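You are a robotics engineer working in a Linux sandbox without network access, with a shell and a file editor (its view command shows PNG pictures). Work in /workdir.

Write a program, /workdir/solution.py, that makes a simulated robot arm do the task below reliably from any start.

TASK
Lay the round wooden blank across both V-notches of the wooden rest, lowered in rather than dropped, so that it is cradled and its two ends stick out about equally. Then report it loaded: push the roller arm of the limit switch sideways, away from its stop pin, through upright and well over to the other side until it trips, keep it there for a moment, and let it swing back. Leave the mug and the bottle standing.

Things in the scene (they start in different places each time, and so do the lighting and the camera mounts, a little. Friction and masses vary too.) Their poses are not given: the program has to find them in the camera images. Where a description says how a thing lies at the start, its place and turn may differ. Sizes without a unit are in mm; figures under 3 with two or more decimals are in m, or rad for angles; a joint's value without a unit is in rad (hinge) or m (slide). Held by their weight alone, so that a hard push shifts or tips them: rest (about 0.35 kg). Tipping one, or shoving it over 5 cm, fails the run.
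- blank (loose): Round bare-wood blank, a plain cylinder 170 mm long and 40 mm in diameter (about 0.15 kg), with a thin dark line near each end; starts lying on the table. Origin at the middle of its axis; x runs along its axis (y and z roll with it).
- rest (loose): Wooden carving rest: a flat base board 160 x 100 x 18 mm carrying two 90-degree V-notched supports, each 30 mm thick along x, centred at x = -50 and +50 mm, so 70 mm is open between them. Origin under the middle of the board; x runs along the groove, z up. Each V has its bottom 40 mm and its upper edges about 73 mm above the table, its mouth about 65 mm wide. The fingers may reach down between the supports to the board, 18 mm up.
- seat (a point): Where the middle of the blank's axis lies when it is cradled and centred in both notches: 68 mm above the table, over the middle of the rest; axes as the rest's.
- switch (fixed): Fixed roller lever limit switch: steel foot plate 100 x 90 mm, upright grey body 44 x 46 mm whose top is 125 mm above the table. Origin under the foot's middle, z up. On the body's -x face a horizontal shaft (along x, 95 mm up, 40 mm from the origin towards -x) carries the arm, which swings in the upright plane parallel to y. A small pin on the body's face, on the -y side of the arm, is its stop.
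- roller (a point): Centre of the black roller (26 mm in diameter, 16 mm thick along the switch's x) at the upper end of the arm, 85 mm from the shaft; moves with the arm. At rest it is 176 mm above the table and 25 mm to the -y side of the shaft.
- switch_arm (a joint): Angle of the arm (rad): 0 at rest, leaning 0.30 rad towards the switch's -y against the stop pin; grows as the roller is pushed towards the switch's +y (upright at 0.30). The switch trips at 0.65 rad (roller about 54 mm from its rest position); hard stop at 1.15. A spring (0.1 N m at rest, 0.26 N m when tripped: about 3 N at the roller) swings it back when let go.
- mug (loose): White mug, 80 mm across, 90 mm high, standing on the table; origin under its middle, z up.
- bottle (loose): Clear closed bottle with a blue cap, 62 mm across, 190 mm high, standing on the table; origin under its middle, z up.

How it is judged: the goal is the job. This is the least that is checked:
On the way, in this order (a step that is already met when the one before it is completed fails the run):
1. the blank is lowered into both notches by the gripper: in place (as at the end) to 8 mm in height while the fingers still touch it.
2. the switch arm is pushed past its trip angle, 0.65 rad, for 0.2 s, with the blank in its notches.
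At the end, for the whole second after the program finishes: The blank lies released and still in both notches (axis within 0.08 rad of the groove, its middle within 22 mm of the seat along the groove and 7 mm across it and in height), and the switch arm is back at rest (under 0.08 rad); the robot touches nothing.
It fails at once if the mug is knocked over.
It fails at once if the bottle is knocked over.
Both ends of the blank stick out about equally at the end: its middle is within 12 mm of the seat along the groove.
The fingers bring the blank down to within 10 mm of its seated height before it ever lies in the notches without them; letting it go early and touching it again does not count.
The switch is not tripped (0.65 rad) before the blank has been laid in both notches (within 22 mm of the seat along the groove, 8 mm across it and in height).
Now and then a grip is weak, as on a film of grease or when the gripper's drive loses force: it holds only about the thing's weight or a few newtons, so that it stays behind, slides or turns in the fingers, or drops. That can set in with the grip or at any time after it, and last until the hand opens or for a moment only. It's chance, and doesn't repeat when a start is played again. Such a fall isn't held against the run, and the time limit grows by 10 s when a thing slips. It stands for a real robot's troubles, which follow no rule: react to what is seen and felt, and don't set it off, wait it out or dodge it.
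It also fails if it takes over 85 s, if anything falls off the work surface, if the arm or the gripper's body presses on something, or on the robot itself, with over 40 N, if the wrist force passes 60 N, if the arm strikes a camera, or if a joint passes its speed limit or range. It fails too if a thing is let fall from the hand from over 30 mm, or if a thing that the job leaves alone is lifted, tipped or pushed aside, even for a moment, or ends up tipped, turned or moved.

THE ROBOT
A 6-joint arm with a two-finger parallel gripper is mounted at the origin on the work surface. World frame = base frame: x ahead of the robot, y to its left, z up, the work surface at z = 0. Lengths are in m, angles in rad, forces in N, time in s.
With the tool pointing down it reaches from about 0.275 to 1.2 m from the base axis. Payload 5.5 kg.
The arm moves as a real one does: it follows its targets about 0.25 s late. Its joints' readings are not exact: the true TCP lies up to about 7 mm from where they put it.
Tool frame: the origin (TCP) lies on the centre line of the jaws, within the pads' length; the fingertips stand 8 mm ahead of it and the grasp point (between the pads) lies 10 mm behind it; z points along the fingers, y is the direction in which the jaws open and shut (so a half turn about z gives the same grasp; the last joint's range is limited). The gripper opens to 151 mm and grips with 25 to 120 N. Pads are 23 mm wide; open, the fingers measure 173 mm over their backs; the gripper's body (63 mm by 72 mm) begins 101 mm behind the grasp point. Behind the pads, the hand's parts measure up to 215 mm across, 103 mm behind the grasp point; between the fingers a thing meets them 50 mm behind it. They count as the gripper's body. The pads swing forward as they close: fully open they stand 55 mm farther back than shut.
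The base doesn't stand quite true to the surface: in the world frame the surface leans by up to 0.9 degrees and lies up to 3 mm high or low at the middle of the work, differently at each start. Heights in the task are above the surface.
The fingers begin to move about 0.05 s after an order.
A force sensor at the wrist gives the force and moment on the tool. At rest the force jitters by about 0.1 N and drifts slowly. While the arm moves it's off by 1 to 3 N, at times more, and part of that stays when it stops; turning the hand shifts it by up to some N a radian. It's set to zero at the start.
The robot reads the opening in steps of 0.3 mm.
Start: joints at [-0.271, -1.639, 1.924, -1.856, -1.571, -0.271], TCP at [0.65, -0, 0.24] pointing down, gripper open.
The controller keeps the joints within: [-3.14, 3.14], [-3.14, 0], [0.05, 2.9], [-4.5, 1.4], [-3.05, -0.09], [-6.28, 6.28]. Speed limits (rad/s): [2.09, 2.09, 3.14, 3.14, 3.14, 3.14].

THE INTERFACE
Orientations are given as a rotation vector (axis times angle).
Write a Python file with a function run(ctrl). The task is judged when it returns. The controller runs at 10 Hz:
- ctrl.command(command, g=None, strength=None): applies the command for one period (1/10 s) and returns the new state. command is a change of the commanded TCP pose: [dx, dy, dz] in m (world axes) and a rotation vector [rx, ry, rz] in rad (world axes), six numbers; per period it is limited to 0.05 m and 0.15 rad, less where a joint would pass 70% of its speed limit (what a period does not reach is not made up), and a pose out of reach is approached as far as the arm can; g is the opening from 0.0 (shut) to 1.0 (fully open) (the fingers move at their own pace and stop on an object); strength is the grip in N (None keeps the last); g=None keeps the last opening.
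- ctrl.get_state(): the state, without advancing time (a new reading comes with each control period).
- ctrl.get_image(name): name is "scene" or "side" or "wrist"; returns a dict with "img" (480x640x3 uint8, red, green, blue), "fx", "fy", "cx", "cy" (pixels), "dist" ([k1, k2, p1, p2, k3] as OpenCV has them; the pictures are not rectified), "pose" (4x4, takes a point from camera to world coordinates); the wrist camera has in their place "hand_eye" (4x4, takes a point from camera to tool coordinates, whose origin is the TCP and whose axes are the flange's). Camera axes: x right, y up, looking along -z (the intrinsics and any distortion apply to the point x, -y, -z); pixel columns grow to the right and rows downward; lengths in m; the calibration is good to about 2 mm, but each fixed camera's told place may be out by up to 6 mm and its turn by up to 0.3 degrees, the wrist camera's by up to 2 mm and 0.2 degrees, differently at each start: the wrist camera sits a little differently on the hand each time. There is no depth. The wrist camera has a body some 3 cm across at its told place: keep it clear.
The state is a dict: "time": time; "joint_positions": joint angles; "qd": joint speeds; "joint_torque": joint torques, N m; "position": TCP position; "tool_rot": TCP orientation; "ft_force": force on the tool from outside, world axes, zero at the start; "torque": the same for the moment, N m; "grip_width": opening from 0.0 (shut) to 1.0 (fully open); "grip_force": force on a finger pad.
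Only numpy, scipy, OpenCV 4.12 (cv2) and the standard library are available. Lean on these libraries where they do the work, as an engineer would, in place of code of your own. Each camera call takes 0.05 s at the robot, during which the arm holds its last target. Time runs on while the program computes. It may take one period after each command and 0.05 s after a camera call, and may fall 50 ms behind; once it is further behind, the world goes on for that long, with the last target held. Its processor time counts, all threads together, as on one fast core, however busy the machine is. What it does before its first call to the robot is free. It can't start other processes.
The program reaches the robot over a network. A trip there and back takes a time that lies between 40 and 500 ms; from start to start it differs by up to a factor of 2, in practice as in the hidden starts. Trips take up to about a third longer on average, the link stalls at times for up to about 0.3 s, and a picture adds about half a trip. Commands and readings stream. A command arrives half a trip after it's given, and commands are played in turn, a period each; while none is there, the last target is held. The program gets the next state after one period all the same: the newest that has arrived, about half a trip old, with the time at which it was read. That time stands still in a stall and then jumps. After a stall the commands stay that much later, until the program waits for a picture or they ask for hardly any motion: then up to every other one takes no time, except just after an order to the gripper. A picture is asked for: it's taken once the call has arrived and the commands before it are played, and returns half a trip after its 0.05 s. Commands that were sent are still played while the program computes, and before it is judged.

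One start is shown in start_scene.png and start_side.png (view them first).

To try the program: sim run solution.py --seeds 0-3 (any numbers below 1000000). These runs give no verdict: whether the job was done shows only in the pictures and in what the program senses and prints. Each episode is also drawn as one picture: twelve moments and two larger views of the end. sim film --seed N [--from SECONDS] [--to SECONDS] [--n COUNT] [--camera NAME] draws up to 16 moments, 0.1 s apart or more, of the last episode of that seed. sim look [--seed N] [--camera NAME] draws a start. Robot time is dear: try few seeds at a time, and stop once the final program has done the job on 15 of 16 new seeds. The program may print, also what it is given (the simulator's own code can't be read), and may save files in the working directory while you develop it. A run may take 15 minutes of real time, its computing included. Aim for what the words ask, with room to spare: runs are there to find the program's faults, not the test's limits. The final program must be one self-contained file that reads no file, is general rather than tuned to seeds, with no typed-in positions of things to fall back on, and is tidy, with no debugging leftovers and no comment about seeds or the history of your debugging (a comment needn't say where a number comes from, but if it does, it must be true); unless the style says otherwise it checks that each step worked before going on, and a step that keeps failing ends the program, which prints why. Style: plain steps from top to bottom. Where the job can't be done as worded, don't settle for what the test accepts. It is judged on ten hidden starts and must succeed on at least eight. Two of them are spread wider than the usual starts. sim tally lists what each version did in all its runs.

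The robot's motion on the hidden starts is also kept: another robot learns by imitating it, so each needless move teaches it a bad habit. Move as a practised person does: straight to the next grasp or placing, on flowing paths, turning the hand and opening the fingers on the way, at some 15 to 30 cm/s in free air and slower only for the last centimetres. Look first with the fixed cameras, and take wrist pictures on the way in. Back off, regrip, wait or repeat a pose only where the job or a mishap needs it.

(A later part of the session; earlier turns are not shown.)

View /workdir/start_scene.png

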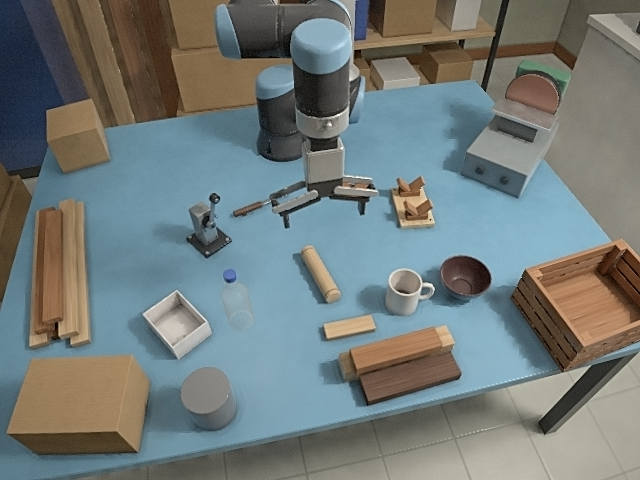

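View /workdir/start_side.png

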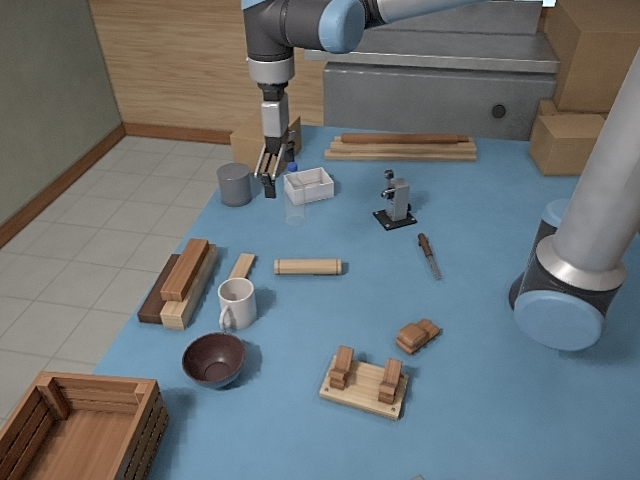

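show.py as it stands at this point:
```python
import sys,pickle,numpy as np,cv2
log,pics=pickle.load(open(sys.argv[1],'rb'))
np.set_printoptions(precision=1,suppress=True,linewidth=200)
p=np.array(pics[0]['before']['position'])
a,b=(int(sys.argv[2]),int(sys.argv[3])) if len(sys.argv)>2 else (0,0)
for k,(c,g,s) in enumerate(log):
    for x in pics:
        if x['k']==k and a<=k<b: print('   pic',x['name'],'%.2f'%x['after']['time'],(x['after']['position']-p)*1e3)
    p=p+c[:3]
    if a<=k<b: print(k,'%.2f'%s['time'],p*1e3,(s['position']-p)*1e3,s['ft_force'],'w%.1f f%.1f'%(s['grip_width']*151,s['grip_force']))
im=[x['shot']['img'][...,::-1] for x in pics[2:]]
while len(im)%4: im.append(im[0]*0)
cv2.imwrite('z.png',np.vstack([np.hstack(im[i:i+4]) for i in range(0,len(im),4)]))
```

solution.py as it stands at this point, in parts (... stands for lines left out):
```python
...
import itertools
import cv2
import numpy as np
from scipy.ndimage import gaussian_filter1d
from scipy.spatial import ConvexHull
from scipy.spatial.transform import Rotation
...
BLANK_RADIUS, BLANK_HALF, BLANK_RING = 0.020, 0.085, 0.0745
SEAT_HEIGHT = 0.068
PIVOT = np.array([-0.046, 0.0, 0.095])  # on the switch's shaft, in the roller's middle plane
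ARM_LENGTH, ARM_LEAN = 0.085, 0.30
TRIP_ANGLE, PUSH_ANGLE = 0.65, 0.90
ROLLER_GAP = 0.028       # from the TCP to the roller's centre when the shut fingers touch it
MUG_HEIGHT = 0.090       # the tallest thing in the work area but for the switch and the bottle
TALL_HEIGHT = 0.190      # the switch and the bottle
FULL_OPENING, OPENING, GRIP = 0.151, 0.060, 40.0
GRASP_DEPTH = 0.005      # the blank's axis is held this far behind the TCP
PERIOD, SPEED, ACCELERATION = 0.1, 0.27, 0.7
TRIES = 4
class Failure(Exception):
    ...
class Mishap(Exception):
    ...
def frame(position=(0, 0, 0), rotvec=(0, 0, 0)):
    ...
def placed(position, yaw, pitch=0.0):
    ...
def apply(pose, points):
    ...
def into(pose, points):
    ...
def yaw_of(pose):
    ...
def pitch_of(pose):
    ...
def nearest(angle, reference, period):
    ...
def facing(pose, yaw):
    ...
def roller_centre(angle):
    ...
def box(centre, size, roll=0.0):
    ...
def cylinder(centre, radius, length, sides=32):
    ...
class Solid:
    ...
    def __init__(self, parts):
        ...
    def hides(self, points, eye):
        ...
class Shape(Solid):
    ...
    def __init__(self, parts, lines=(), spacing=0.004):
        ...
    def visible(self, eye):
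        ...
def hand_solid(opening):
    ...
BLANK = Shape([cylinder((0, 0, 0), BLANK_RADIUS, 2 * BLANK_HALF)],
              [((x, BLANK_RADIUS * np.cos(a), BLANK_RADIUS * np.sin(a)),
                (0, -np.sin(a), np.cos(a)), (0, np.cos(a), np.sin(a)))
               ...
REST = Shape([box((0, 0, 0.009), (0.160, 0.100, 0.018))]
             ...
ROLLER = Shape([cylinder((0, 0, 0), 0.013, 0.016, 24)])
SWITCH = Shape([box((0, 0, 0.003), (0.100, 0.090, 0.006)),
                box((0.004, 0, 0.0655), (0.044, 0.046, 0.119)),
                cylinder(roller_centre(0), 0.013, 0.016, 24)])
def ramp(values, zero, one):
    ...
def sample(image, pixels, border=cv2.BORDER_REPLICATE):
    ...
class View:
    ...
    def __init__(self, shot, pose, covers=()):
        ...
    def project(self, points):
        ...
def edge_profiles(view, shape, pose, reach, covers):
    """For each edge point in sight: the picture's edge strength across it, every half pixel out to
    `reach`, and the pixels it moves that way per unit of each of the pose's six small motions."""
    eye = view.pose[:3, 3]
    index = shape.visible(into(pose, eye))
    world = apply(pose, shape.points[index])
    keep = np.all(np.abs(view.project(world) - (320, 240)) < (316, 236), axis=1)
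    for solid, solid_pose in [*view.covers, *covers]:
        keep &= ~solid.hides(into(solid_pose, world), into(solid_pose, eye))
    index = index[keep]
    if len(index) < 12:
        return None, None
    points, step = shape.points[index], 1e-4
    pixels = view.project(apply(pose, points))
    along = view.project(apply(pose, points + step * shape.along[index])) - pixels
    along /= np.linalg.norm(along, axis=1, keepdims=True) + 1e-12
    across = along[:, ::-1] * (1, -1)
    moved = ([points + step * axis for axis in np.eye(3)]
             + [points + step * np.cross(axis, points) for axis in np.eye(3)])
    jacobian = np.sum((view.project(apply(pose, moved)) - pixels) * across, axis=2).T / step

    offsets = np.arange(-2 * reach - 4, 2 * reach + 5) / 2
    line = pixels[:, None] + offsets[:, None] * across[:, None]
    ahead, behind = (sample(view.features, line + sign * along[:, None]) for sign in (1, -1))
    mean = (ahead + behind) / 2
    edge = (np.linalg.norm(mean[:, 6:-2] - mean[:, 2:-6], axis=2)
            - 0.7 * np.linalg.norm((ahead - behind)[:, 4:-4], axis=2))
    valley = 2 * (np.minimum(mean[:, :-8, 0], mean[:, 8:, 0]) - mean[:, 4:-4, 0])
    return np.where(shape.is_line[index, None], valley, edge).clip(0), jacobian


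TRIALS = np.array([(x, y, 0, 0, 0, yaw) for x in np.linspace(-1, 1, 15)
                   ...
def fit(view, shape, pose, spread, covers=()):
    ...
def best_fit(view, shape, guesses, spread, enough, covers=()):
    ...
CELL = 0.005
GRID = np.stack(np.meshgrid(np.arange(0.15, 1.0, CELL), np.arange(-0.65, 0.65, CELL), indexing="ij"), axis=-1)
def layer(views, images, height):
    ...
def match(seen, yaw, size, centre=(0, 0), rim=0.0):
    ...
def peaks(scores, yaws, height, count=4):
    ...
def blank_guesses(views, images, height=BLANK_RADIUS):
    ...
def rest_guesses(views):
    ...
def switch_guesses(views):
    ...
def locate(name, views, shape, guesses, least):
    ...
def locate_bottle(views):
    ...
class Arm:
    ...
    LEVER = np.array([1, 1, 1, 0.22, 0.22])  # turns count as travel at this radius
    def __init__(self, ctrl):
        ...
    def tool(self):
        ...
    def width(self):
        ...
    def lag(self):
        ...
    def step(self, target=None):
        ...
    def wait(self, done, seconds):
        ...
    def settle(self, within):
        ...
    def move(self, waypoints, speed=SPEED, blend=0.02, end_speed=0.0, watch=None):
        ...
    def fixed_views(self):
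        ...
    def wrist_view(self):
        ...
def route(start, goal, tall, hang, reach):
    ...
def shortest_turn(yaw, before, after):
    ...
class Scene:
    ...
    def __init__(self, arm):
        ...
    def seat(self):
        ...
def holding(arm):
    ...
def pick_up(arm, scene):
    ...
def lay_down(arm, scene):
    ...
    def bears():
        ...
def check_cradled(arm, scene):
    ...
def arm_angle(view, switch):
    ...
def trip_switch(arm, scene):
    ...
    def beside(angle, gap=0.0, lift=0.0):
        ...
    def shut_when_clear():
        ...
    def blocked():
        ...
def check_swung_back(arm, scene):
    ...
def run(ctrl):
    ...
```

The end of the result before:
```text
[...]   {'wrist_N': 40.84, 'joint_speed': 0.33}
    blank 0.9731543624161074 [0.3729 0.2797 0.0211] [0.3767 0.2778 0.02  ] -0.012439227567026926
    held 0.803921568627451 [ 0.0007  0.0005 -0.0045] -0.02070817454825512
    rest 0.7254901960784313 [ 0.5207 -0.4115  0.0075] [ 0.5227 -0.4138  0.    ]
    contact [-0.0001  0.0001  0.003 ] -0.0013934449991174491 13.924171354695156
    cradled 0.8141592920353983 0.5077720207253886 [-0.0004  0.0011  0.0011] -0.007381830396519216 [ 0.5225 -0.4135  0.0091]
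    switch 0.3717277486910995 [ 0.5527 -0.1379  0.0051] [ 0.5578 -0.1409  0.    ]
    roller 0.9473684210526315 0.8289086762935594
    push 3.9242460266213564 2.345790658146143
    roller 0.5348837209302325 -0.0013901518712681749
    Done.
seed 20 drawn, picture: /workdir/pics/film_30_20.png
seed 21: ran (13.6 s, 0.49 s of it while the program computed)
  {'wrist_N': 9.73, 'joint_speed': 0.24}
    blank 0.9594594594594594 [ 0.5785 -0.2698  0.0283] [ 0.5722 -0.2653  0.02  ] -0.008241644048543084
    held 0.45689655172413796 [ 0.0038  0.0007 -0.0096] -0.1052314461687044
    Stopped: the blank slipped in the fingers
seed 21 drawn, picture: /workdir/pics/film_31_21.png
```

```bash
cd /workdir; for s in 8 15; do python3 show.py data/run$s.pkl 25 115 | grep -v XX | awk 'NR>8' ; done | cut -c1-110;  python3 show.py data/run21.pkl 30 95 | cut -c1-110
```

View /workdir/z.png

```text
32 4.53 [441.7 338.6  27.3] [ 1.1 -2.2 52. ] [-0.2  0.4  0.1] w60.1 f0.0
33 4.60 [441.7 338.6  21.9] [ 0.9 -1.4 47. ] [-0.1  0.6  2.2] w60.1 f0.0
34 4.72 [441.7 338.6  19.4] [ 0.6 -0.6 32.8] [-0.3  0.2 -1. ] w60.1 f0.0
35 4.83 [441.7 338.6  19.4] [ 0.4 -0.2 20. ] [ 1.   0.8 -0. ] w60.1 f0.0
36 4.93 [441.7 338.6  19.4] [ 0.1 -0.1 10.8] [-0.   0.8  0.4] w60.1 f0.0
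37 5.02 [441.7 338.6  19.4] [ 0.  -0.1  6.2] [-0.  -0.2 -0.4] w60.1 f0.0
38 5.13 [441.7 338.6  19.4] [-0.  -0.1  2.6] [ 0.2  0.1 -0.2] w60.1 f0.0
39 5.22 [441.7 338.6  19.4] [-0.  -0.   1.3] [0.8 0.4 0.1] w60.1 f0.0
40 5.33 [441.7 338.6  19.4] [-0.  -0.   0.6] [ 0.3 -0.  -0. ] w60.1 f0.0
41 5.42 [441.7 338.6  19.4] [-0.  -0.   0.3] [ 0.5 -0.  -0. ] w46.9 f0.0
42 5.53 [441.7 338.6  19.4] [0.5 0.1 0.5] [-1.1 -1.   8.2] w38.0 f40.2
43 5.62 [441.7 338.6  23.9] [ 0.5  0.1 -3.9] [-2.2 -1.3 10.7] w38.0 f40.3
44 5.72 [441.7 338.6  32.9] [  0.5   0.1 -12.9] [-2.6 -1.5 11.4] w38.0 f40.4
45 5.83 [441.7 338.6  49.4] [  0.2   0.  -29.3] [ 0.7  0.5 -2.3] w37.7 f40.8
46 5.92 [441.7 338.6  72.7] [ -0.3  -0.1 -50.4] [ 0.5  0.1 -2.5] w37.7 f40.8
47 6.03 [441.7 338.6  98.8] [ -0.3  -0.1 -70.3] [ 0.5 -0.7 -3.3] w37.7 f40.8
48 6.11 [441.8 337.5 119.8] [ -0.3   1.  -82.4] [ 0.  -0.6 -2.4] w37.7 f40.8
49 6.22 [442.2 333.5 133.6] [ -0.3   5.2 -77.1] [-0.5  0.5 -2.1] w37.7 f40.8
50 6.33 [442.9 325.  141.1] [ -0.4  13.7 -62.3] [ 1.4  2.3 -1.8] w37.7 f40.8
51 6.41 [444.2 309.4 144.4] [ -1.4  28.7 -50.1] [ 1.1 -0.2 -1.3] w37.7 f40.8
52 6.53 [446.1 287.  145. ] [ -3.   47.9 -28.8] [-0.2  0.1 -1.7] w37.7 f40.8
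53 6.62 [448.2 261.5 145. ] [ -4.9  68.3 -18.2] [ 1.1  3.1 -0.7] w37.7 f40.8
54 6.71 [450.4 236.  145. ] [ -6.4  84.4 -10.2] [ 1.7  1.1 -1.4] w37.7 f40.8
55 6.83 [452.5 210.5 145. ] [-6.9 91.3 -4.4] [ 0.   1.1 -1.6] w37.7 f40.8
56 6.90 [454.7 184.9 145. ] [ -7.7 101.6  -2.5] [-0.3  1.  -1. ] w37.7 f40.8
57 7.01 [456.8 159.4 145. ] [ -7.6 102.5  -1. ] [ 1.1  1.7 -1.4] w37.7 f40.8
58 7.12 [459.  133.9 145. ] [ -7.4 101.8  -0.4] [ 0.6  2.2 -1.8] w37.7 f40.8
59 7.22 [461.1 108.4 145. ] [ -7.1 100.3  -0.1] [-0.7  1.1 -2.7] w37.7 f40.8
60 7.32 [463.3  82.9 145. ] [ -7.2 102.7  -0. ] [ 2.2 -0.3 -3.9] w37.7 f40.8
61 7.42 [465.4  57.3 145. ] [ -7.  100.8  -0. ] [-1.   0.3 -2.3] w37.7 f40.8
62 7.51 [467.6  31.8 145. ] [ -7.4 105.2  -0.1] [1.  1.  0.6] w37.7 f40.9
63 7.60 [469.7   6.3 145. ] [ -7.6 107.4  -0.1] [ 0.2  0.7 -1.1] w37.7 f40.9
64 7.72 [471.9 -19.2 145. ] [ -7.2 103.3  -0.1] [-1.   1.7 -1.8] w37.7 f40.9
65 7.81 [474.  -44.7 145. ] [ -7.4 105.5  -0.1] [1.5 1.1 0. ] w37.7 f40.9
66 7.92 [476.2 -70.3 145. ] [ -7.  101.4  -0.1] [ 0.5 -1.1 -2.3] w37.7 f40.9
67 8.03 [478.3 -95.8 145. ] [ -7.1 102.1  -0.1] [ 0.2  1.6 -1.9] w37.7 f40.9
68 8.12 [ 480.5 -121.3  145. ] [ -7.2 102.8  -0.1] [-1.2  1.  -1.8] w37.7 f40.9
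69 8.22 [ 482.6 -146.8  145. ] [ -7.4 105.4  -0.1] [-1.4 -1.7 -0.8] w37.7 f40.9
70 8.32 [ 484.8 -172.3  145. ] [ -7.4 105.7  -0.1] [ 0.5  1.2 -0.9] w37.7 f40.9
71 8.40 [ 486.9 -197.9  145. ] [ -7.8 110.1  -0.1] [ 0.8  0.2 -2.2] w37.7 f40.9
72 8.53 [ 489.1 -223.4  145. ] [ -7.3 103.9  -0. ] [-1.5  1.1 -2.1] w37.7 f40.9
73 8.62 [ 491.2 -248.9  145. ] [ -7.5 106.1   0. ] [0.  0.8 0.6] w37.7 f40.9
74 8.72 [ 493.4 -274.4  145. ] [ -7.3 104.    0.1] [ 0.3  1.8 -2.2] w37.7 f40.9
75 8.82 [ 495.5 -299.9  145. ] [ -7.4 104.    0.1] [ 0.1  0.9 -3. ] w37.7 f40.9
76 8.93 [ 497.6 -325.1  144.9] [ -7.4 103.7   0.3] [ 1.8  1.  -3.6] w37.7 f40.9
77 9.02 [ 499.4 -345.5  143.8] [ -7.2 100.7   1.4] [ 1.1  0.4 -1.7] w37.7 f40.9
78 9.12 [ 500.5 -358.9  139.5] [-6.  86.4  5.8] [ 1.5 -2.1 -0.9] w37.7 f40.9
79 9.22 [ 501.1 -366.   131.3] [-4.6 68.6 13.9] [-0.5  0.3 -3. ] w37.7 f40.9
80 9.32 [ 501.3 -368.6  123.8] [-3.2 50.3 20.7] [ 1.  -0.5  0. ] w37.7 f40.9
81 9.43 [ 501.4 -369.3  120.6] [-1.8 30.8 21.2] [-0.  -0.6 -3.1] w37.7 f40.9
82 9.53 [ 501.4 -369.9  118. ] [-1.  18.2 18.9] [-1.5  0.9 -1.7] w37.7 f40.9
83 9.62 [ 501.4 -369.9  118. ] [-0.6 10.  12.9] [ 0.4 -0.5 -1.7] w37.7 f40.8
84 9.72 [ 501.4 -369.9  118. ] [-0.4  5.3  7.8] [-0.4 -0.1 -1.1] w37.7 f40.9
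   pic wrist 10.02 [-0.2  0.8  0.9]
85 10.12 [ 500.9 -369.4  114.6] [ 0.3 -0.   3.7] [-0.4  0.6 -1.8] w37.7 f40.9
86 10.21 [ 499.6 -368.   104.4] [ 1.7 -1.6 13.7] [-0.3  0.4 -1.7] w37.7 f40.9
87 10.31 [ 498.1 -366.5   89.8] [ 3.1 -3.1 27.6] [ 0.1  0.6 -1.3] w37.7 f40.9
88 10.42 [ 497.9 -366.2   79. ] [ 3.1 -3.2 35.4] [ 0.2  1.2 -1.2] w37.7 f40.8
89 10.51 [ 497.8 -366.2   73.1] [ 2.4 -2.5 35.2] [-0.1  0.4 -1.3] w37.7 f40.8
90 10.62 [ 497.8 -366.2   70. ] [ 1.4 -1.5 27.9] [ 0.6  1.  -1. ] w37.7 f40.9
91 10.72 [ 497.8 -366.2   69.2] [ 0.6 -0.7 18.2] [ 0.3  0.2 -2.3] w37.7 f40.9
92 10.82 [ 497.8 -366.2   68.3] [ 0.3 -0.3 12.1] [ 0.   0.3 -2.5] w37.7 f40.9
93 10.92 [ 497.8 -366.2   67.4] [ 0.  -0.   7.7] [-0.4  0.2 -2.3] w37.7 f40.9
94 11.02 [ 497.8 -366.2   66.5] [-0.1  0.1  5.5] [ 0.3  1.  -1.9] w37.7 f40.9
95 11.02 [ 497.8 -366.2   65.6] [-0.1  0.1  6.4] [ 0.3  1.  -1.9] w37.7 f40.9
96 11.02 [ 497.8 -366.2   64.7] [-0.1  0.1  7.2] [ 0.3  1.  -1.9] w37.7 f40.9
97 11.32 [ 497.8 -366.2   63.8] [ 0.6 -0.8  5.2] [-7.4  9.3 32.1] w37.7 f44.2
98 11.42 [ 497.8 -366.2   63.8] [ 0.8 -1.1  5. ] [-9.2 11.1 39.3] w37.7 f44.9
99 11.51 [ 497.8 -366.2   63.8] [ 1.1 -1.4  4.9] [-10.7  12.9  47.7] w37.7 f45.9
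33 4.50 [469.3 213.   20.3] [-0.1  0.   4.3] [-0.2 -0.1 -0. ] w60.1 f0.0
34 4.59 [469.3 213.   20.3] [-0.1  0.   2.2] [-0.4  0.1 -0.1] w60.1 f0.0
35 4.70 [469.3 213.   20.3] [-0. -0.  1.] [ 0.1 -0.1  0.1] w56.2 f0.0
36 4.80 [469.3 213.   20.3] [-0.  -0.   0.4] [ 0.2 -0.4 -0.3] w40.2 f0.0
37 4.89 [469.3 213.   20.3] [0.6 0.1 0.7] [-2.   0.4 11.5] w37.7 f40.3
38 5.00 [469.3 213.   24. ] [ 0.7  0.1 -3. ] [-2.3  0.5 12.7] w37.7 f40.4
39 5.10 [469.3 213.   33.9] [  0.7   0.1 -12.9] [-1.1  0.5  9.5] w37.7 f40.2
40 5.20 [469.3 213.   50.8] [  0.    0.  -29.3] [ 0.3 -0.1 -1.9] w37.7 f40.8
41 5.28 [469.3 213.   74.5] [ -0.3  -0.  -50.6] [-0.2 -0.5 -1.8] w37.7 f40.8
42 5.40 [469.3 212.9 101. ] [ -0.2   0.  -67.6] [ 0.6 -0.6 -1.2] w37.7 f40.8
43 5.48 [469.6 211.7 127.2] [ -0.3   1.3 -82.6] [-0.9 -0.2 -0.9] w37.7 f40.8
44 5.60 [470.9 206.2 148.3] [ -1.1   6.7 -81.9] [ 0.3 -1.4 -4.7] w37.7 f40.8
45 5.70 [474. 194. 169.] [ -3.5  18.7 -80. ] [ 0.1 -0.2 -1. ] w37.7 f40.8
46 5.80 [477.8 178.4 189.5] [ -6.6  32.3 -77.2] [-0.7  0.7 -0.6] w37.7 f40.8
47 5.89 [481.8 162.5 209.6] [ -9.3  43.6 -76.8] [-0.2  1.1 -1.2] w37.7 f40.8
48 6.00 [485.6 146.9 224.9] [-10.7  49.3 -68.6] [-1.9  2.5 -2. ] w37.7 f40.8
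49 6.10 [489.6 131.  232.4] [-11.5  52.9 -55.2] [-0.9  0.8 -1.6] w37.7 f40.8
50 6.20 [495.  109.2 234.8] [-13.4  60.6 -38.4] [-0.4  0.6  1.1] w37.7 f40.8
51 6.29 [501.1  84.7 235. ] [-16.2  71.5 -24.1] [-0.4 -0.3  1.5] w37.7 f40.8
52 6.39 [507.1  60.2 235. ] [-18.5  79.9 -13.2] [ 0. -1.  0.] w37.7 f40.8
53 6.50 [513.2  35.7 234.8] [-19.5  83.7  -6.1] [ 0.5 -0.1 -1.6] w37.7 f40.8
54 6.57 [519.2  11.4 232.6] [-22.   93.9  -1.5] [-1.8  1.8 -0.5] w37.7 f40.8
55 6.57 [524.7 -10.9 224.6] [-27.5 116.1   6.4] [-1.8  1.8 -0.5] w37.7 f40.8
56 6.57 [530.1 -32.4 211.9] [-32.8 137.6  19.2] [-1.8  1.8 -0.5] w37.7 f40.8
57 6.90 [535.3 -53.4 198.4] [-20.3  86.3  34.9] [-0.4 -1.2  0.3] w37.7 f40.8
58 6.99 [540.5 -74.5 184.8] [-23.3  96.5  47.8] [-1.4  1.  -0.1] w37.7 f40.8
59 7.10 [545.7 -95.6 171.2] [-24.9 103.4  58.2] [0.3 1.1 0.4] w37.7 f40.8
60 7.20 [ 550.6 -115.3  157.6] [-25.5 106.5  65. ] [ 0.7 -0.  -0.9] w37.7 f40.8
61 7.30 [ 553.8 -128.1  144.3] [-23.8 100.4  68.4] [-1.2 -0.5  0.1] w37.7 f40.8
62 7.39 [ 555.2 -133.6  131.7] [-20.5  87.6  70.2] [ 0.7 -0.5 -0.8] w37.7 f40.8
63 7.49 [ 555.6 -135.3  123.9] [-15.8  68.9  65.3] [ 0.4  0.4 -0.5] w37.7 f40.8
64 7.60 [ 555.7 -135.9  120.3] [-10.5  47.6  54.7] [ 0.1 -0.8 -0.4] w37.7 f40.8
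65 7.70 [ 555.8 -136.3  118. ] [-6.5 30.6 43.7] [-0.5 -0.7 -1.2] w37.7 f40.8
66 7.80 [ 555.8 -136.3  118. ] [-3.6 17.7 30.8] [-0.1 -1.2 -1. ] w37.7 f40.8
67 7.90 [ 555.8 -136.3  118. ] [-2.   9.7 19.7] [ 0.3 -1.7 -0.9] w37.7 f40.8
68 8.00 [ 555.8 -136.3  118. ] [-1.1  5.1 11.5] [-0.6  0.4 -1. ] w37.7 f40.8
69 8.10 [ 555.8 -136.3  118. ] [-0.6  2.6  6.1] [-0.8  0.4 -1. ] w37.7 f40.8
   pic wrist 8.41 [-0.2  0.3  0.5]
70 8.50 [ 555.8 -137.   115.2] [-0.1  0.9  3. ] [-0.  -0.  -0.6] w37.7 f40.8
71 8.61 [ 555.6 -139.1  106.7] [ 0.1  2.9 11.3] [-0.2  0.2 -0.5] w37.7 f40.8
72 8.70 [ 555.4 -142.2   93.7] [ 0.4  5.8 23.7] [-0.3  0.2 -0.5] w37.7 f40.8
73 8.80 [ 555.3 -143.9   80.6] [ 0.6  6.8 34.2] [-0.  -0.3 -0.7] w37.7 f40.8
74 8.91 [ 555.2 -144.2   71.9] [ 0.6  5.5 36.5] [-0.7  0.2 -0.1] w37.7 f40.8
75 9.02 [ 555.2 -144.2   66.9] [ 0.5  3.4 31.4] [ 0.3 -0.1 -1.1] w37.7 f40.8
76 9.11 [ 555.2 -144.2   64.2] [ 0.3  2.  24.7] [ 0.9 -0.1 -1.3] w37.7 f40.8
77 9.18 [ 555.2 -144.2   63.3] [ 0.1  1.3 19.3] [ 0.3  0.2 -0.7] w37.7 f40.8
78 9.18 [ 555.2 -144.2   62.4] [ 0.1  1.3 20.2] [ 0.3  0.2 -0.7] w37.7 f40.8
79 9.18 [ 555.2 -144.2   61.6] [ 0.1  1.3 21.1] [ 0.3  0.2 -0.7] w37.7 f40.8
80 9.50 [ 555.2 -144.2   60.7] [-0.1  0.1  5.4] [-1.5 -0.9  4.6] w37.7 f41.3
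81 9.62 [ 555.2 -144.2   60.7] [ 1.  -0.6  5. ] [-7.3  3.6 29.6] w37.7 f43.7
82 9.70 [ 555.2 -144.2   60.7] [ 1.5 -1.   4.8] [-8.7  4.5 39.1] w37.7 f44.7
83 9.82 [ 555.2 -144.2   60.7] [ 2.3 -1.4  4.6] [-11.4   5.6  53.4] w37.7 f46.1
84 9.92 [ 555.2 -144.2   60.7] [ 0.7 -0.4  2. ] [-0.6  1.1 -0.2] w49.4 f0.0
   pic wrist 10.28 [-0.   0.   0.1]
85 10.38 [ 555.2 -144.2   63.9] [ 0.   0.  -3.2] [-0.2  0.2  0.9] w60.1 f0.0
86 10.48 [ 555.2 -144.2   73.6] [ -0.    0.  -12.8] [-0.1  0.3  0.6] w60.1 f0.0
87 10.58 [ 555.3 -144.2   89.7] [ -0.1   0.  -27.9] [-0.1  0.4  0.3] w60.1 f0.0
88 10.68 [ 555.4 -143.3  111.1] [ -0.4  -0.8 -45.5] [-0.1  0.1 -1. ] w60.1 f0.0
89 10.78 [ 556.3 -139.4  127.8] [ -1.1  -4.7 -54.7] [-0.2  0.3 -0.7] w60.1 f0.0
90 10.88 [ 558.1 -131.   139.8] [ -2.6 -12.9 -52.5] [ 0.3 -0.6 -0.7] w60.1 f0.0
91 10.94 [ 561.3 -115.8  151. ] [ -5.5 -27.5 -54.5] [-0.5 -0.3 -0.1] w60.1 f0.0
92 10.94 [565.4 -96.4 162.3] [ -9.7 -47.  -65.8] [-0.5 -0.3 -0.1] w60.1 f0.0
93 11.18 [569.6 -76.7 173.6] [-11.  -55.1 -42.8] [-0.4  0.8  2.1] w60.1 f0.0
94 11.26 [573.8 -57.1 184.8] [-13.8 -67.7 -45.1] [ 0.3 -0.   1.6] w60.1 f0.0
95 11.38 [578.  -37.4 196. ] [-14.8 -72.3 -44. ] [ 0.7 -2.2 -0.9] w60.1 f0.0
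96 11.48 [582.2 -17.7 207.2] [-15.5 -76.2 -44.7] [-0.8 -1.1 -0.2] w48.3 f0.0
97 11.58 [586.5   2.3 217.4] [-15.9 -78.6 -44.2] [ 0.4 -0.3  2.2] w32.4 f0.0
98 11.68 [591.   23.4 223.5] [-16.6 -82.6 -40.1] [-0.8 -1.7  0.8] w17.6 f0.0
99 11.78 [595.7  45.2 224.9] [-17.1 -85.2 -30.5] [-0.2 -0.4  0.6] w1.7 f0.0
100 11.88 [600.3  67.  225. ] [-17.1 -85.7 -19.3] [-0.3 -1.3  0.9] w0.0 f0.0
101 11.98 [605.   88.8 225. ] [-17.4 -87.2 -11. ] [-2.1 -0.2  1.7] w0.0 f0.0
102 12.08 [609.6 110.6 225. ] [-17.5 -88.   -5.6] [-1.5  0.3  0.8] w0.0 f0.0
103 12.18 [614.2 131.9 224.9] [-17.6 -87.9  -2.6] [-0.1 -2.   1.5] w0.0 f0.0
104 12.28 [617.7 148.7 224.2] [-16.6 -83.1  -0.5] [-0.9  0.9  0.6] w-0.0 f0.0
105 12.38 [620.1 159.8 222.3] [-14.4 -72.6   2.2] [ 0.6 -0.9  0.5] w0.0 f0.0
106 12.48 [621.5 166.1 220.2] [-11.3 -57.8   4.6] [ 0.7  0.2 -0.1] w0.0 f0.0
107 12.57 [622.1 169.3 218.9] [ -8.7 -45.    5.7] [0.1 0.2 2. ] w0.0 f0.0
108 12.68 [622.5 170.8 218.2] [ -5.6 -29.3   5.4] [ 0.4  1.8 -0.4] w-0.0 f0.0
109 12.78 [622.5 170.8 218.2] [ -3.2 -17.    3.8] [0.6 1.7 0.3] w-0.0 f0.0
110 12.88 [622.5 170.8 218.2] [-1.8 -9.4  2.3] [-0.1  0.3 -0.3] w-0.0 f0.0
   pic wrist 13.17 [-0.3 -1.3  0.3]
111 13.26 [622.  170.3 215.2] [ 0.3 -0.1  3.1] [-0.1 -0.3  0.4] w-0.0 f0.0
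112 13.37 [620.8 168.9 207. ] [ 1.6  1.7 11.2] [-0.4 -0.2  0.5] w0.0 f0.0
113 13.44 [620.  167.9 197.7] [ 2.4  2.6 20. ] [-0.3 -0.3  0.5] w0.0 f0.0
114 13.57 [619.9 167.7 188.3] [ 2.1  2.3 26. ] [-1.1 -0.4  0. ] w0.0 f0.0
30 4.36 [ 578.5 -269.8   23.3] [-0.6  0.4 32.4] [0.5 0.9 0.7] w60.1 f0.0
31 4.46 [ 578.5 -269.8   23.3] [-0.3  0.2 20.6] [ 0.3 -0.8  0.7] w60.1 f0.0
32 4.56 [ 578.5 -269.8   23.3] [-0.2  0.1 11.8] [-0.  -0.1  0. ] w60.1 f0.0
33 4.65 [ 578.5 -269.8   23.3] [-0.1  0.1  6.5] [-0.6  1.  -0.6] w60.1 f0.0
34 4.73 [ 578.5 -269.8   23.3] [-0.1  0.1  3.6] [ 0.3  0.6 -0.6] w60.1 f0.0
35 4.86 [ 578.5 -269.8   23.3] [-0.1  0.   1.4] [ 0.6  0.3 -0.2] w60.1 f0.0
36 4.96 [ 578.5 -269.8   23.3] [-0.   0.   0.7] [0.5 0.6 0. ] w60.1 f0.0
37 5.04 [ 578.5 -269.8   23.3] [-0.  -0.   0.3] [ 0.5  0.5 -0.1] w52.2 f0.0
38 5.16 [ 578.5 -269.8   23.3] [ 0.3 -0.3  0.6] [-0.5  1.7  8.4] w37.7 f41.0
39 5.25 [ 578.5 -269.8   27.8] [ 0.3 -0.3 -4. ] [-1.2  1.7  8.9] w37.7 f40.9
40 5.36 [ 578.5 -269.8   36.8] [  0.3  -0.3 -13.1] [-1.5  2.   9.6] w37.7 f41.0
41 5.45 [ 578.5 -269.8   53.6] [  0.2  -0.2 -29.7] [ 0.7  0.3 -0.2] w37.7 f40.7
42 5.56 [ 578.5 -269.8   77.1] [ -0.2   0.1 -51.4] [ 0.1  0.5 -1.3] w37.7 f40.8
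43 5.65 [ 578.5 -269.7  103.6] [ -0.2   0.1 -73.1] [ 0.2  1.  -2. ] w37.7 f40.8
44 5.75 [ 578.3 -268.1  129.7] [  0.1  -1.5 -89.3] [ 1.3  0.1 -3. ] w37.7 f40.8
45 5.86 [ 577.2 -261.7  151.4] [  1.4  -8.1 -93.8] [ 1.5 -0.7 -1.7] w37.7 f40.8
46 5.96 [ 574.9 -248.3  173. ] [  4.  -21.7 -94.6] [-1.4 -1.  -1. ] w37.7 f40.8
47 6.06 [ 572.2 -232.5  194. ] [  6.9 -36.8 -92.9] [-1.4 -0.6 -2.3] w37.7 f40.8
48 6.17 [ 569.5 -216.4  214. ] [  9.1 -49.3 -88.5] [-1.3  0.8 -0.9] w37.7 f40.8
49 6.26 [ 566.9 -201.1  227.2] [ 10.6 -57.8 -81.3] [-1.1 -0.9 -0.2] w37.7 f40.8
50 6.35 [ 563.9 -183.4  233.3] [ 12.  -65.4 -67.5] [ 0.  -0.1 -1.3] w37.7 f40.8
51 6.46 [ 559.8 -159.2  234.9] [ 13.8 -75.  -46.6] [ 0.1 -0.2  0.1] w37.7 f40.8
52 6.55 [ 555.4 -133.2  235. ] [ 16.  -87.6 -30.4] [ 2.4 -1.  -0.2] w37.7 f40.8
53 6.65 [ 550.9 -107.1  235. ] [ 17.6 -97.4 -17.1] [ 0.5 -0.9 -1. ] w37.7 f40.8
54 6.76 [546.5 -81.  235. ] [  18.5 -102.4   -8.2] [-0.3 -1.  -1.6] w37.7 f40.8
55 6.85 [542.1 -55.  235. ] [  19.4 -107.9   -4.2] [ 0.1  0.5 -0.3] w37.7 f40.8
56 6.95 [537.7 -28.9 235. ] [  19.8 -109.8   -1.9] [-0.2  1.1 -2.2] w37.7 f40.8
57 7.06 [533.2  -2.9 235. ] [  19.7 -108.6   -0.8] [ 1.1 -0.1 -3.3] w37.7 f40.8
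58 7.17 [528.8  23.2 235. ] [  19.5 -106.8   -0.3] [ 1.2  1.  -1.7] w37.7 f40.8
59 7.26 [524.4  49.3 235. ] [  19.9 -109.1   -0.1] [ 1.2 -0.7 -2.6] w37.7 f40.8
60 7.33 [520.   75.3 235. ] [  21.5 -117.9   -0.1] [ 1.6 -0.7 -1.7] w37.7 f40.8
61 7.39 [515.5 101.4 235. ] [  23.  -126.7   -0.1] [ 2.2 -1.4 -1.1] w37.7 f40.8
62 7.56 [511.1 127.4 235. ] [  20.1 -109.4   -0.1] [2.  0.9 0.1] w37.7 f40.8
63 7.66 [506.7 153.5 235. ] [  20.2 -110.9   -0. ] [ 1.9  1.4 -0.1] w37.7 f40.8
64 7.76 [502.3 179.5 235. ] [  20.7 -114.8   -0.1] [-0.1 -0.6  0.2] w37.7 f40.8
65 7.86 [497.9 205.6 235. ] [  21.2 -117.5   -0.1] [1.2 0.1 0.3] w37.7 f40.8
66 7.96 [493.4 231.7 235. ] [  21.5 -119.1   -0. ] [ 0.4  1.2 -1.6] w37.7 f40.8
67 8.06 [489.  257.7 233.9] [  21.8 -119.9    1. ] [ 0.8 -1.6 -2.1] w37.7 f40.8
68 8.16 [485.  281.3 228.4] [  21.5 -117.9    6.5] [ 1.8  1.7 -1.1] w37.7 f40.8
69 8.24 [481.1 304.1 216.3] [  21.7 -119.2   18.6] [ 2.8  0.3 -1.5] w37.7 f40.8
70 8.36 [477.4 326.1 202.1] [  20.4 -111.    32.6] [ 0.9 -1.3 -1.3] w37.7 f40.8
71 8.47 [473.7 347.9 187.7] [  19.5 -105.4   45.2] [-0.4 -1.3 -0.3] w37.7 f40.8
72 8.56 [470.  369.8 173.2] [  19.5 -104.8   55.1] [1.7 0.8 0.1] w37.7 f40.8
73 8.66 [466.5 390.4 158.7] [  19.  -102.    61.1] [ 1.3 -0.1 -1.6] w37.7 f40.8
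74 8.76 [464.2 404.  144.6] [ 17.4 -92.9  63.9] [ 0.5  0.6 -2.1] w37.7 f40.8
75 8.85 [463.2 409.7 132. ] [ 14.9 -78.1  64.7] [-0.7  0.1 -1.6] w37.7 f40.8
76 8.96 [462.9 411.6 123.9] [ 11.2 -56.4  58.1] [ 0.6  0.6 -1.6] w37.7 f40.8
77 9.06 [462.8 412.1 120.9] [  7.8 -37.3  47. ] [-0.3 -0.5 -0.7] w37.7 f40.8
78 9.16 [462.7 412.6 118. ] [  4.9 -22.6  36.1] [ 1.6  2.3 -1. ] w37.7 f40.8
79 9.26 [462.7 412.6 118. ] [  2.8 -12.6  23.7] [-0.1  2.  -0.9] w37.7 f40.8
80 9.36 [462.7 412.6 118. ] [ 1.4 -6.7 14.4] [-0.1  0.9 -1.5] w37.7 f40.8
81 9.45 [462.7 412.6 118. ] [ 0.7 -3.7  8.4] [ 0.5 -0.1 -1.9] w37.7 f40.8
   pic wrist 9.80 [-0.1 -0.3  0.6]
82 9.91 [462.7 412.6 118. ] [-0.1 -0.2  0.2] [ 0.2  0.2 -1.5] w37.7 f40.8
83 10.02 [462.7 412.6 118. ] [-0.1 -0.1  0. ] [ 0.2  0.4 -1.3] w37.7 f40.8
84 10.10 [462.7 412.6 118. ] [-0.1 -0.1 -0.1] [ 0.2  0.4 -1.1] w37.7 f40.8
85 10.18 [462.7 412.6 118. ] [-0.1 -0.1 -0.1] [ 0.1  0.3 -1.2] w37.7 f40.8
86 10.31 [462.7 412.6 118. ] [-0.1 -0.1 -0.1] [ 0.3  0.3 -1.4] w37.7 f40.8
87 10.41 [462.7 412.6 118. ] [-0.1 -0.  -0.1] [ 0.   0.4 -1.1] w37.7 f40.8
88 10.49 [462.7 412.6 118. ] [-0.1 -0.1 -0.1] [ 0.2  0.4 -1.3] w37.7 f40.8
89 10.57 [462.7 412.6 118. ] [-0.1 -0.  -0.1] [ 0.1  0.5 -1.2] w37.7 f40.8
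90 10.69 [462.7 412.6 118. ] [-0.1 -0.1 -0.1] [ 0.1  0.4 -1.3] w37.7 f40.8
91 10.80 [462.7 412.6 118. ] [-0.1 -0.1 -0.1] [ 0.1  0.4 -1.2] w37.7 f40.8
92 10.92 [462.7 412.6 118. ] [-0.1 -0.1 -0.1] [ 0.2  0.4 -1.3] w37.7 f40.8
93 10.99 [462.7 412.6 118. ] [-0.1 -0.1 -0.1] [ 0.1  0.4 -1.2] w37.7 f40.8
94 11.11 [462.7 412.6 118. ] [-0.1 -0.  -0.1] [ 0.1  0.4 -1.1] w37.7 f40.8
```

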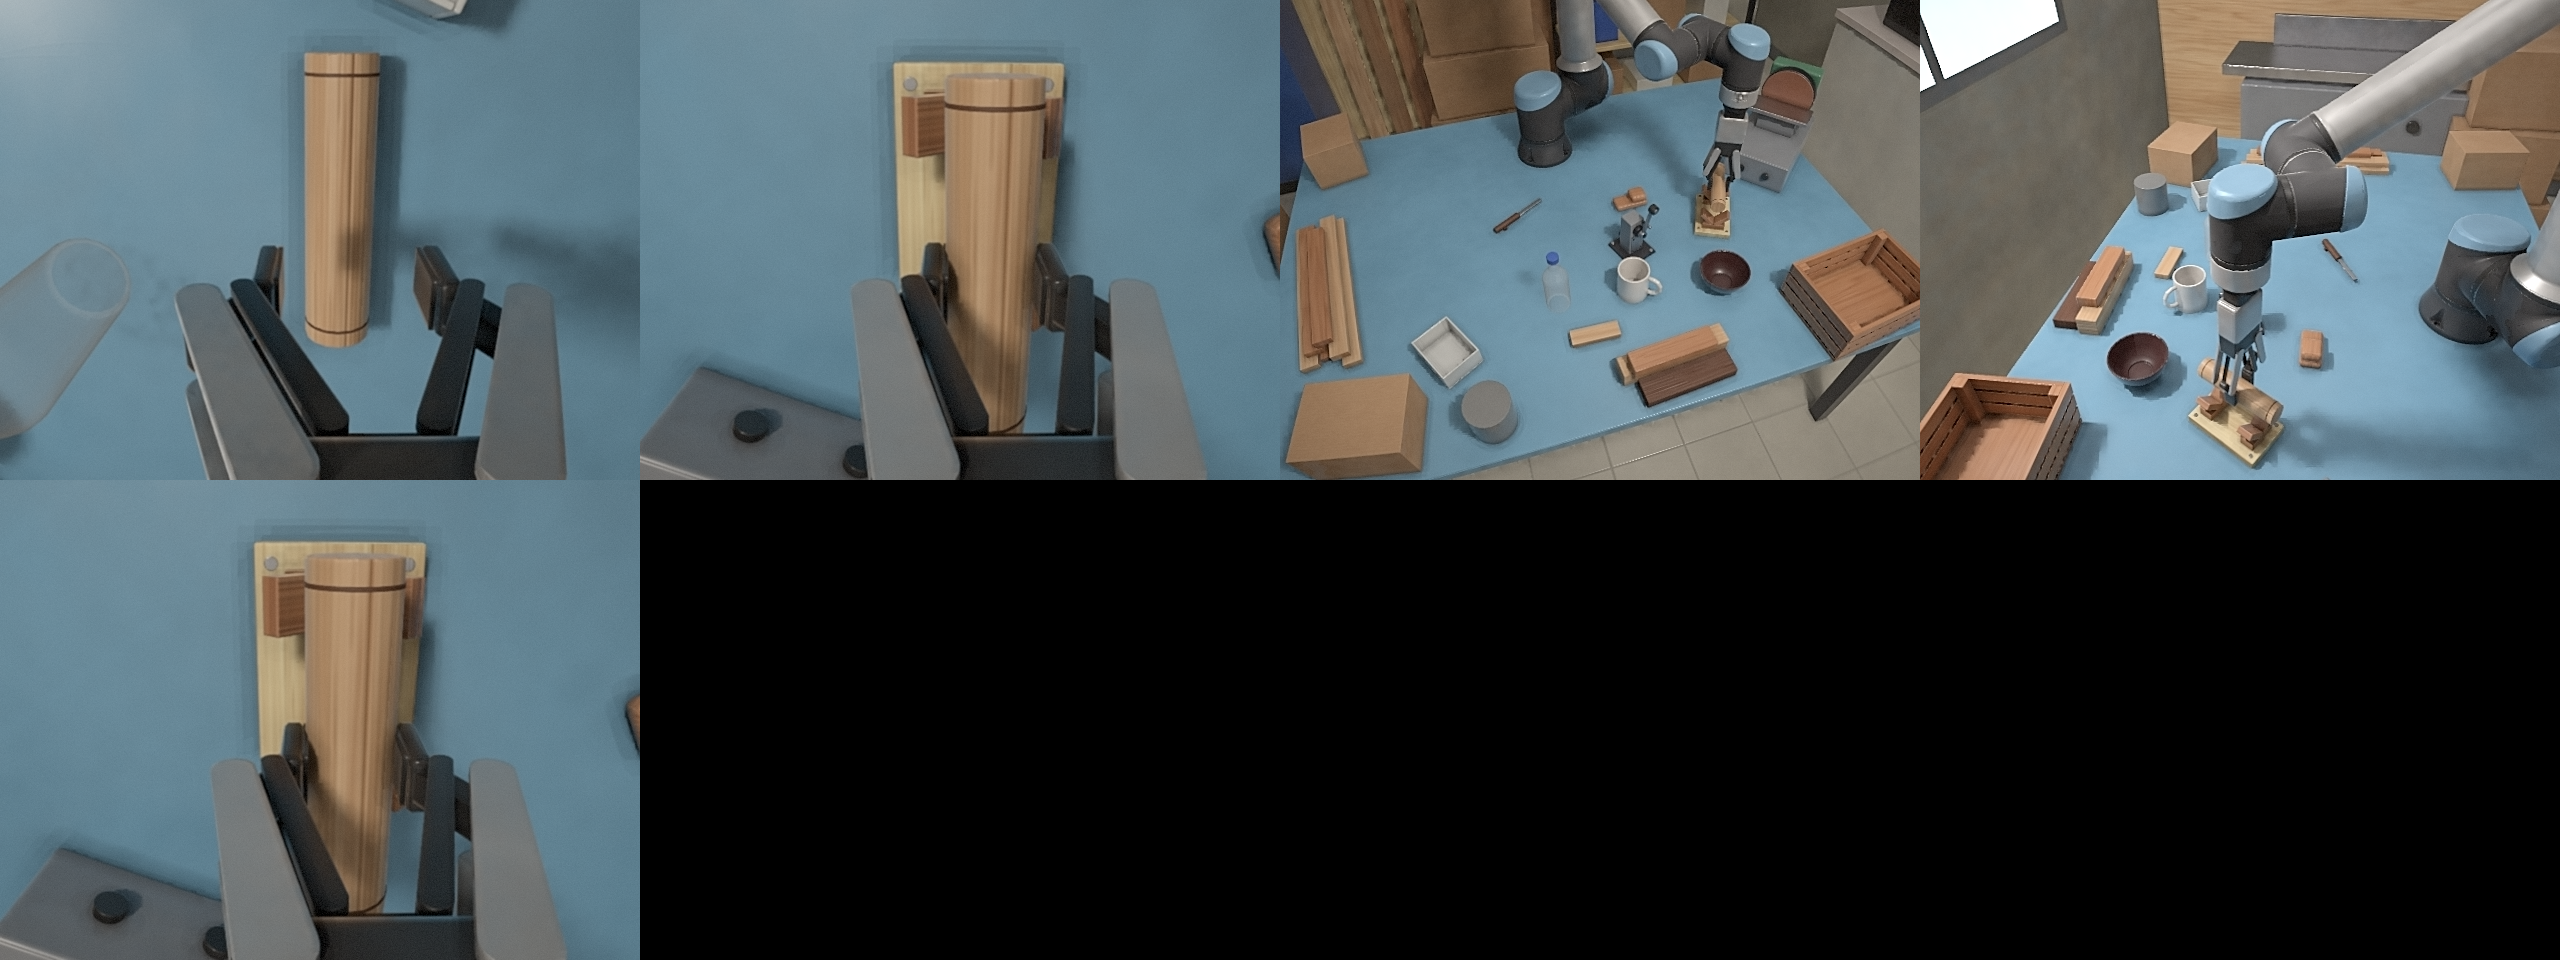

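```bash
cd /workdir; python3 - <<'E'
s=open('solution.py').read()
s=s.replace("""    offsets = np.arange(-2 * reach - 4, 2 * reach + 5) / 2
""","""    offsets = np.arange(-2 * reach - 8, 2 * reach + 9) / 2
""")
s=s.replace("""    edge = (np.linalg.norm(mean[:, 6:-2] - mean[:, 2:-6], axis=2)
            - 0.7 * np.linalg.norm((ahead - behind)[:, 4:-4], axis=2))
    valley = 2 * (np.minimum(mean[:, :-8, 0], mean[:, 8:, 0]) - mean[:, 4:-4, 0])
""","""    edge = (np.linalg.norm(mean[:, 10:-6] - mean[:, 6:-10], axis=2)
            - 0.7 * np.linalg.norm((ahead - behind)[:, 8:-8], axis=2))
    valley = 2 * (np.minimum(mean[:, :-16, 0], mean[:, 16:, 0]) - mean[:, 8:-8, 0])
""")
open('solution.py','w').write(s)
E
cat > dv.py <<'E'
from solution import *
import pickle
np.set_printoptions(precision=1,suppress=True,linewidth=200)
def wrists(s):
    log,pics=pickle.load(open(f'data/run{s}.pkl','rb'));out=[]
    for p in pics:
        if p['name']=='wrist':
            t=frame(p['after']['position'],p['after']['tool_rot']);out.append((View(p['shot'],t@p['shot']['hand_eye'],[(hand_solid(p['after']['grip_width']*.151),t)]),t,p['shot']['img']))
    return out
def draw(w,shape,T,size=480):
    v,_,img=w
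    idx=shape.visible(into(T,v.pose[:3,3]));P=apply(T,shape.points[idx]);px=v.project(P)
    c=(px.min(0)+px.max(0))/2;h=max(50,(px.max(0)-px.min(0)).max()/2*1.15);s=size/2/h
    for so,sp in v.covers: px=px[~so.hides(into(sp,P),into(sp,v.pose[:3,3]))]
    im=cv2.warpAffine(img[...,::-1].copy(),np.array([[s,0,size/2-s*c[0]],[0,s,size/2-s*c[1]]]),(size,size),flags=cv2.INTER_CUBIC)
    for p in (px-c)*s+size/2: cv2.circle(im,(int(p[0]*16),int(p[1]*16)),14,(0,255,0),-1,cv2.LINE_AA,4)
    return im
def sheet(im,n=4):
    while len(im)%n: im.append(im[0]*0)
    cv2.imwrite('z.png',np.vstack([np.hstack(im[i:i+n]) for i in range(0,len(im),n)]))
E
cat > t7.py <<'E'
from dv import *
im=[]
for s in (3,8,14,15,20,21):
    W=wrists(s);v,t,_=W[1]
    for sp in ((.015,.002,.008,0,.1,.01),(.005,.002,.003,0,.03,.01)):
        T,sh=fit(v,BLANK,placed(apply(t,(0,0,-.005)),yaw_of(t)),sp);print(s,'%.2f'%sh,into(t,T[:3,3])*1e3,'%.3f'%pitch_of(T),end='  |  ')
    print()
    if s in(15,21,14,20): im.append(draw(W[1],BLANK,T))
for k in (3,5):
  for s,p in ((3,(.4972,.228,.003)),(14,(.4987,.18,.0036)),(15,(.626,.0883,.0033)),(20,(.5527,-.1379,.005))):
    W=wrists(s);T,sh=fit(W[k][0],SWITCH,placed(p,yaw_of(W[k][1])+np.pi),(.01,.01,.005,0,0,.04));print(s,sh,T[:3,3]*1e3);im.append(draw(W[k],SWITCH,T))
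sheet(im)
E
python3 t7.py
```

View /workdir/z.png

```text
3 0.87 [ 0.   0.3 -3.4] -0.022  |  3 0.88 [ 0.   0.2 -3.5] -0.021  |  
8 0.93 [ 0.5  0.1 -4.3] -0.011  |  8 0.95 [ 0.5  0.1 -4.4] -0.010  |  
14 0.82 [ 0.8  0.7 -6.2] -0.015  |  14 0.78 [ 0.7  0.8 -6. ] -0.013  |  
15 0.58 [ 2.1 -1.5 -7.8] -0.047  |  15 0.82 [ 0.4 -1.5 -3.6] -0.004  |  
20 0.77 [ 0.7  0.5 -4.4] -0.021  |  20 0.80 [ 0.6  0.5 -4.4] -0.020  |  
21 0.42 [  3.8   0.4 -13. ] -0.094  |  21 0.69 [ 0.3  0.6 -5. ] -0.011  |  
3 0.43349753694581283 [497.2 229.6   3. ]
14 0.4492753623188406 [499.2 181.9   3.8]
15 0.5365853658536586 [626.5  90.7   3.3]
20 0.4117647058823529 [ 553.7 -136.2    6.9]
3 0.4368932038834951 [496.9 228.4   3.7]
14 0.47058823529411764 [498.8 181.1   5.2]
15 0.4975609756097561 [625.4  88.4   5.1]
20 0.4158415841584158 [ 553.1 -138.2    9.3]
```

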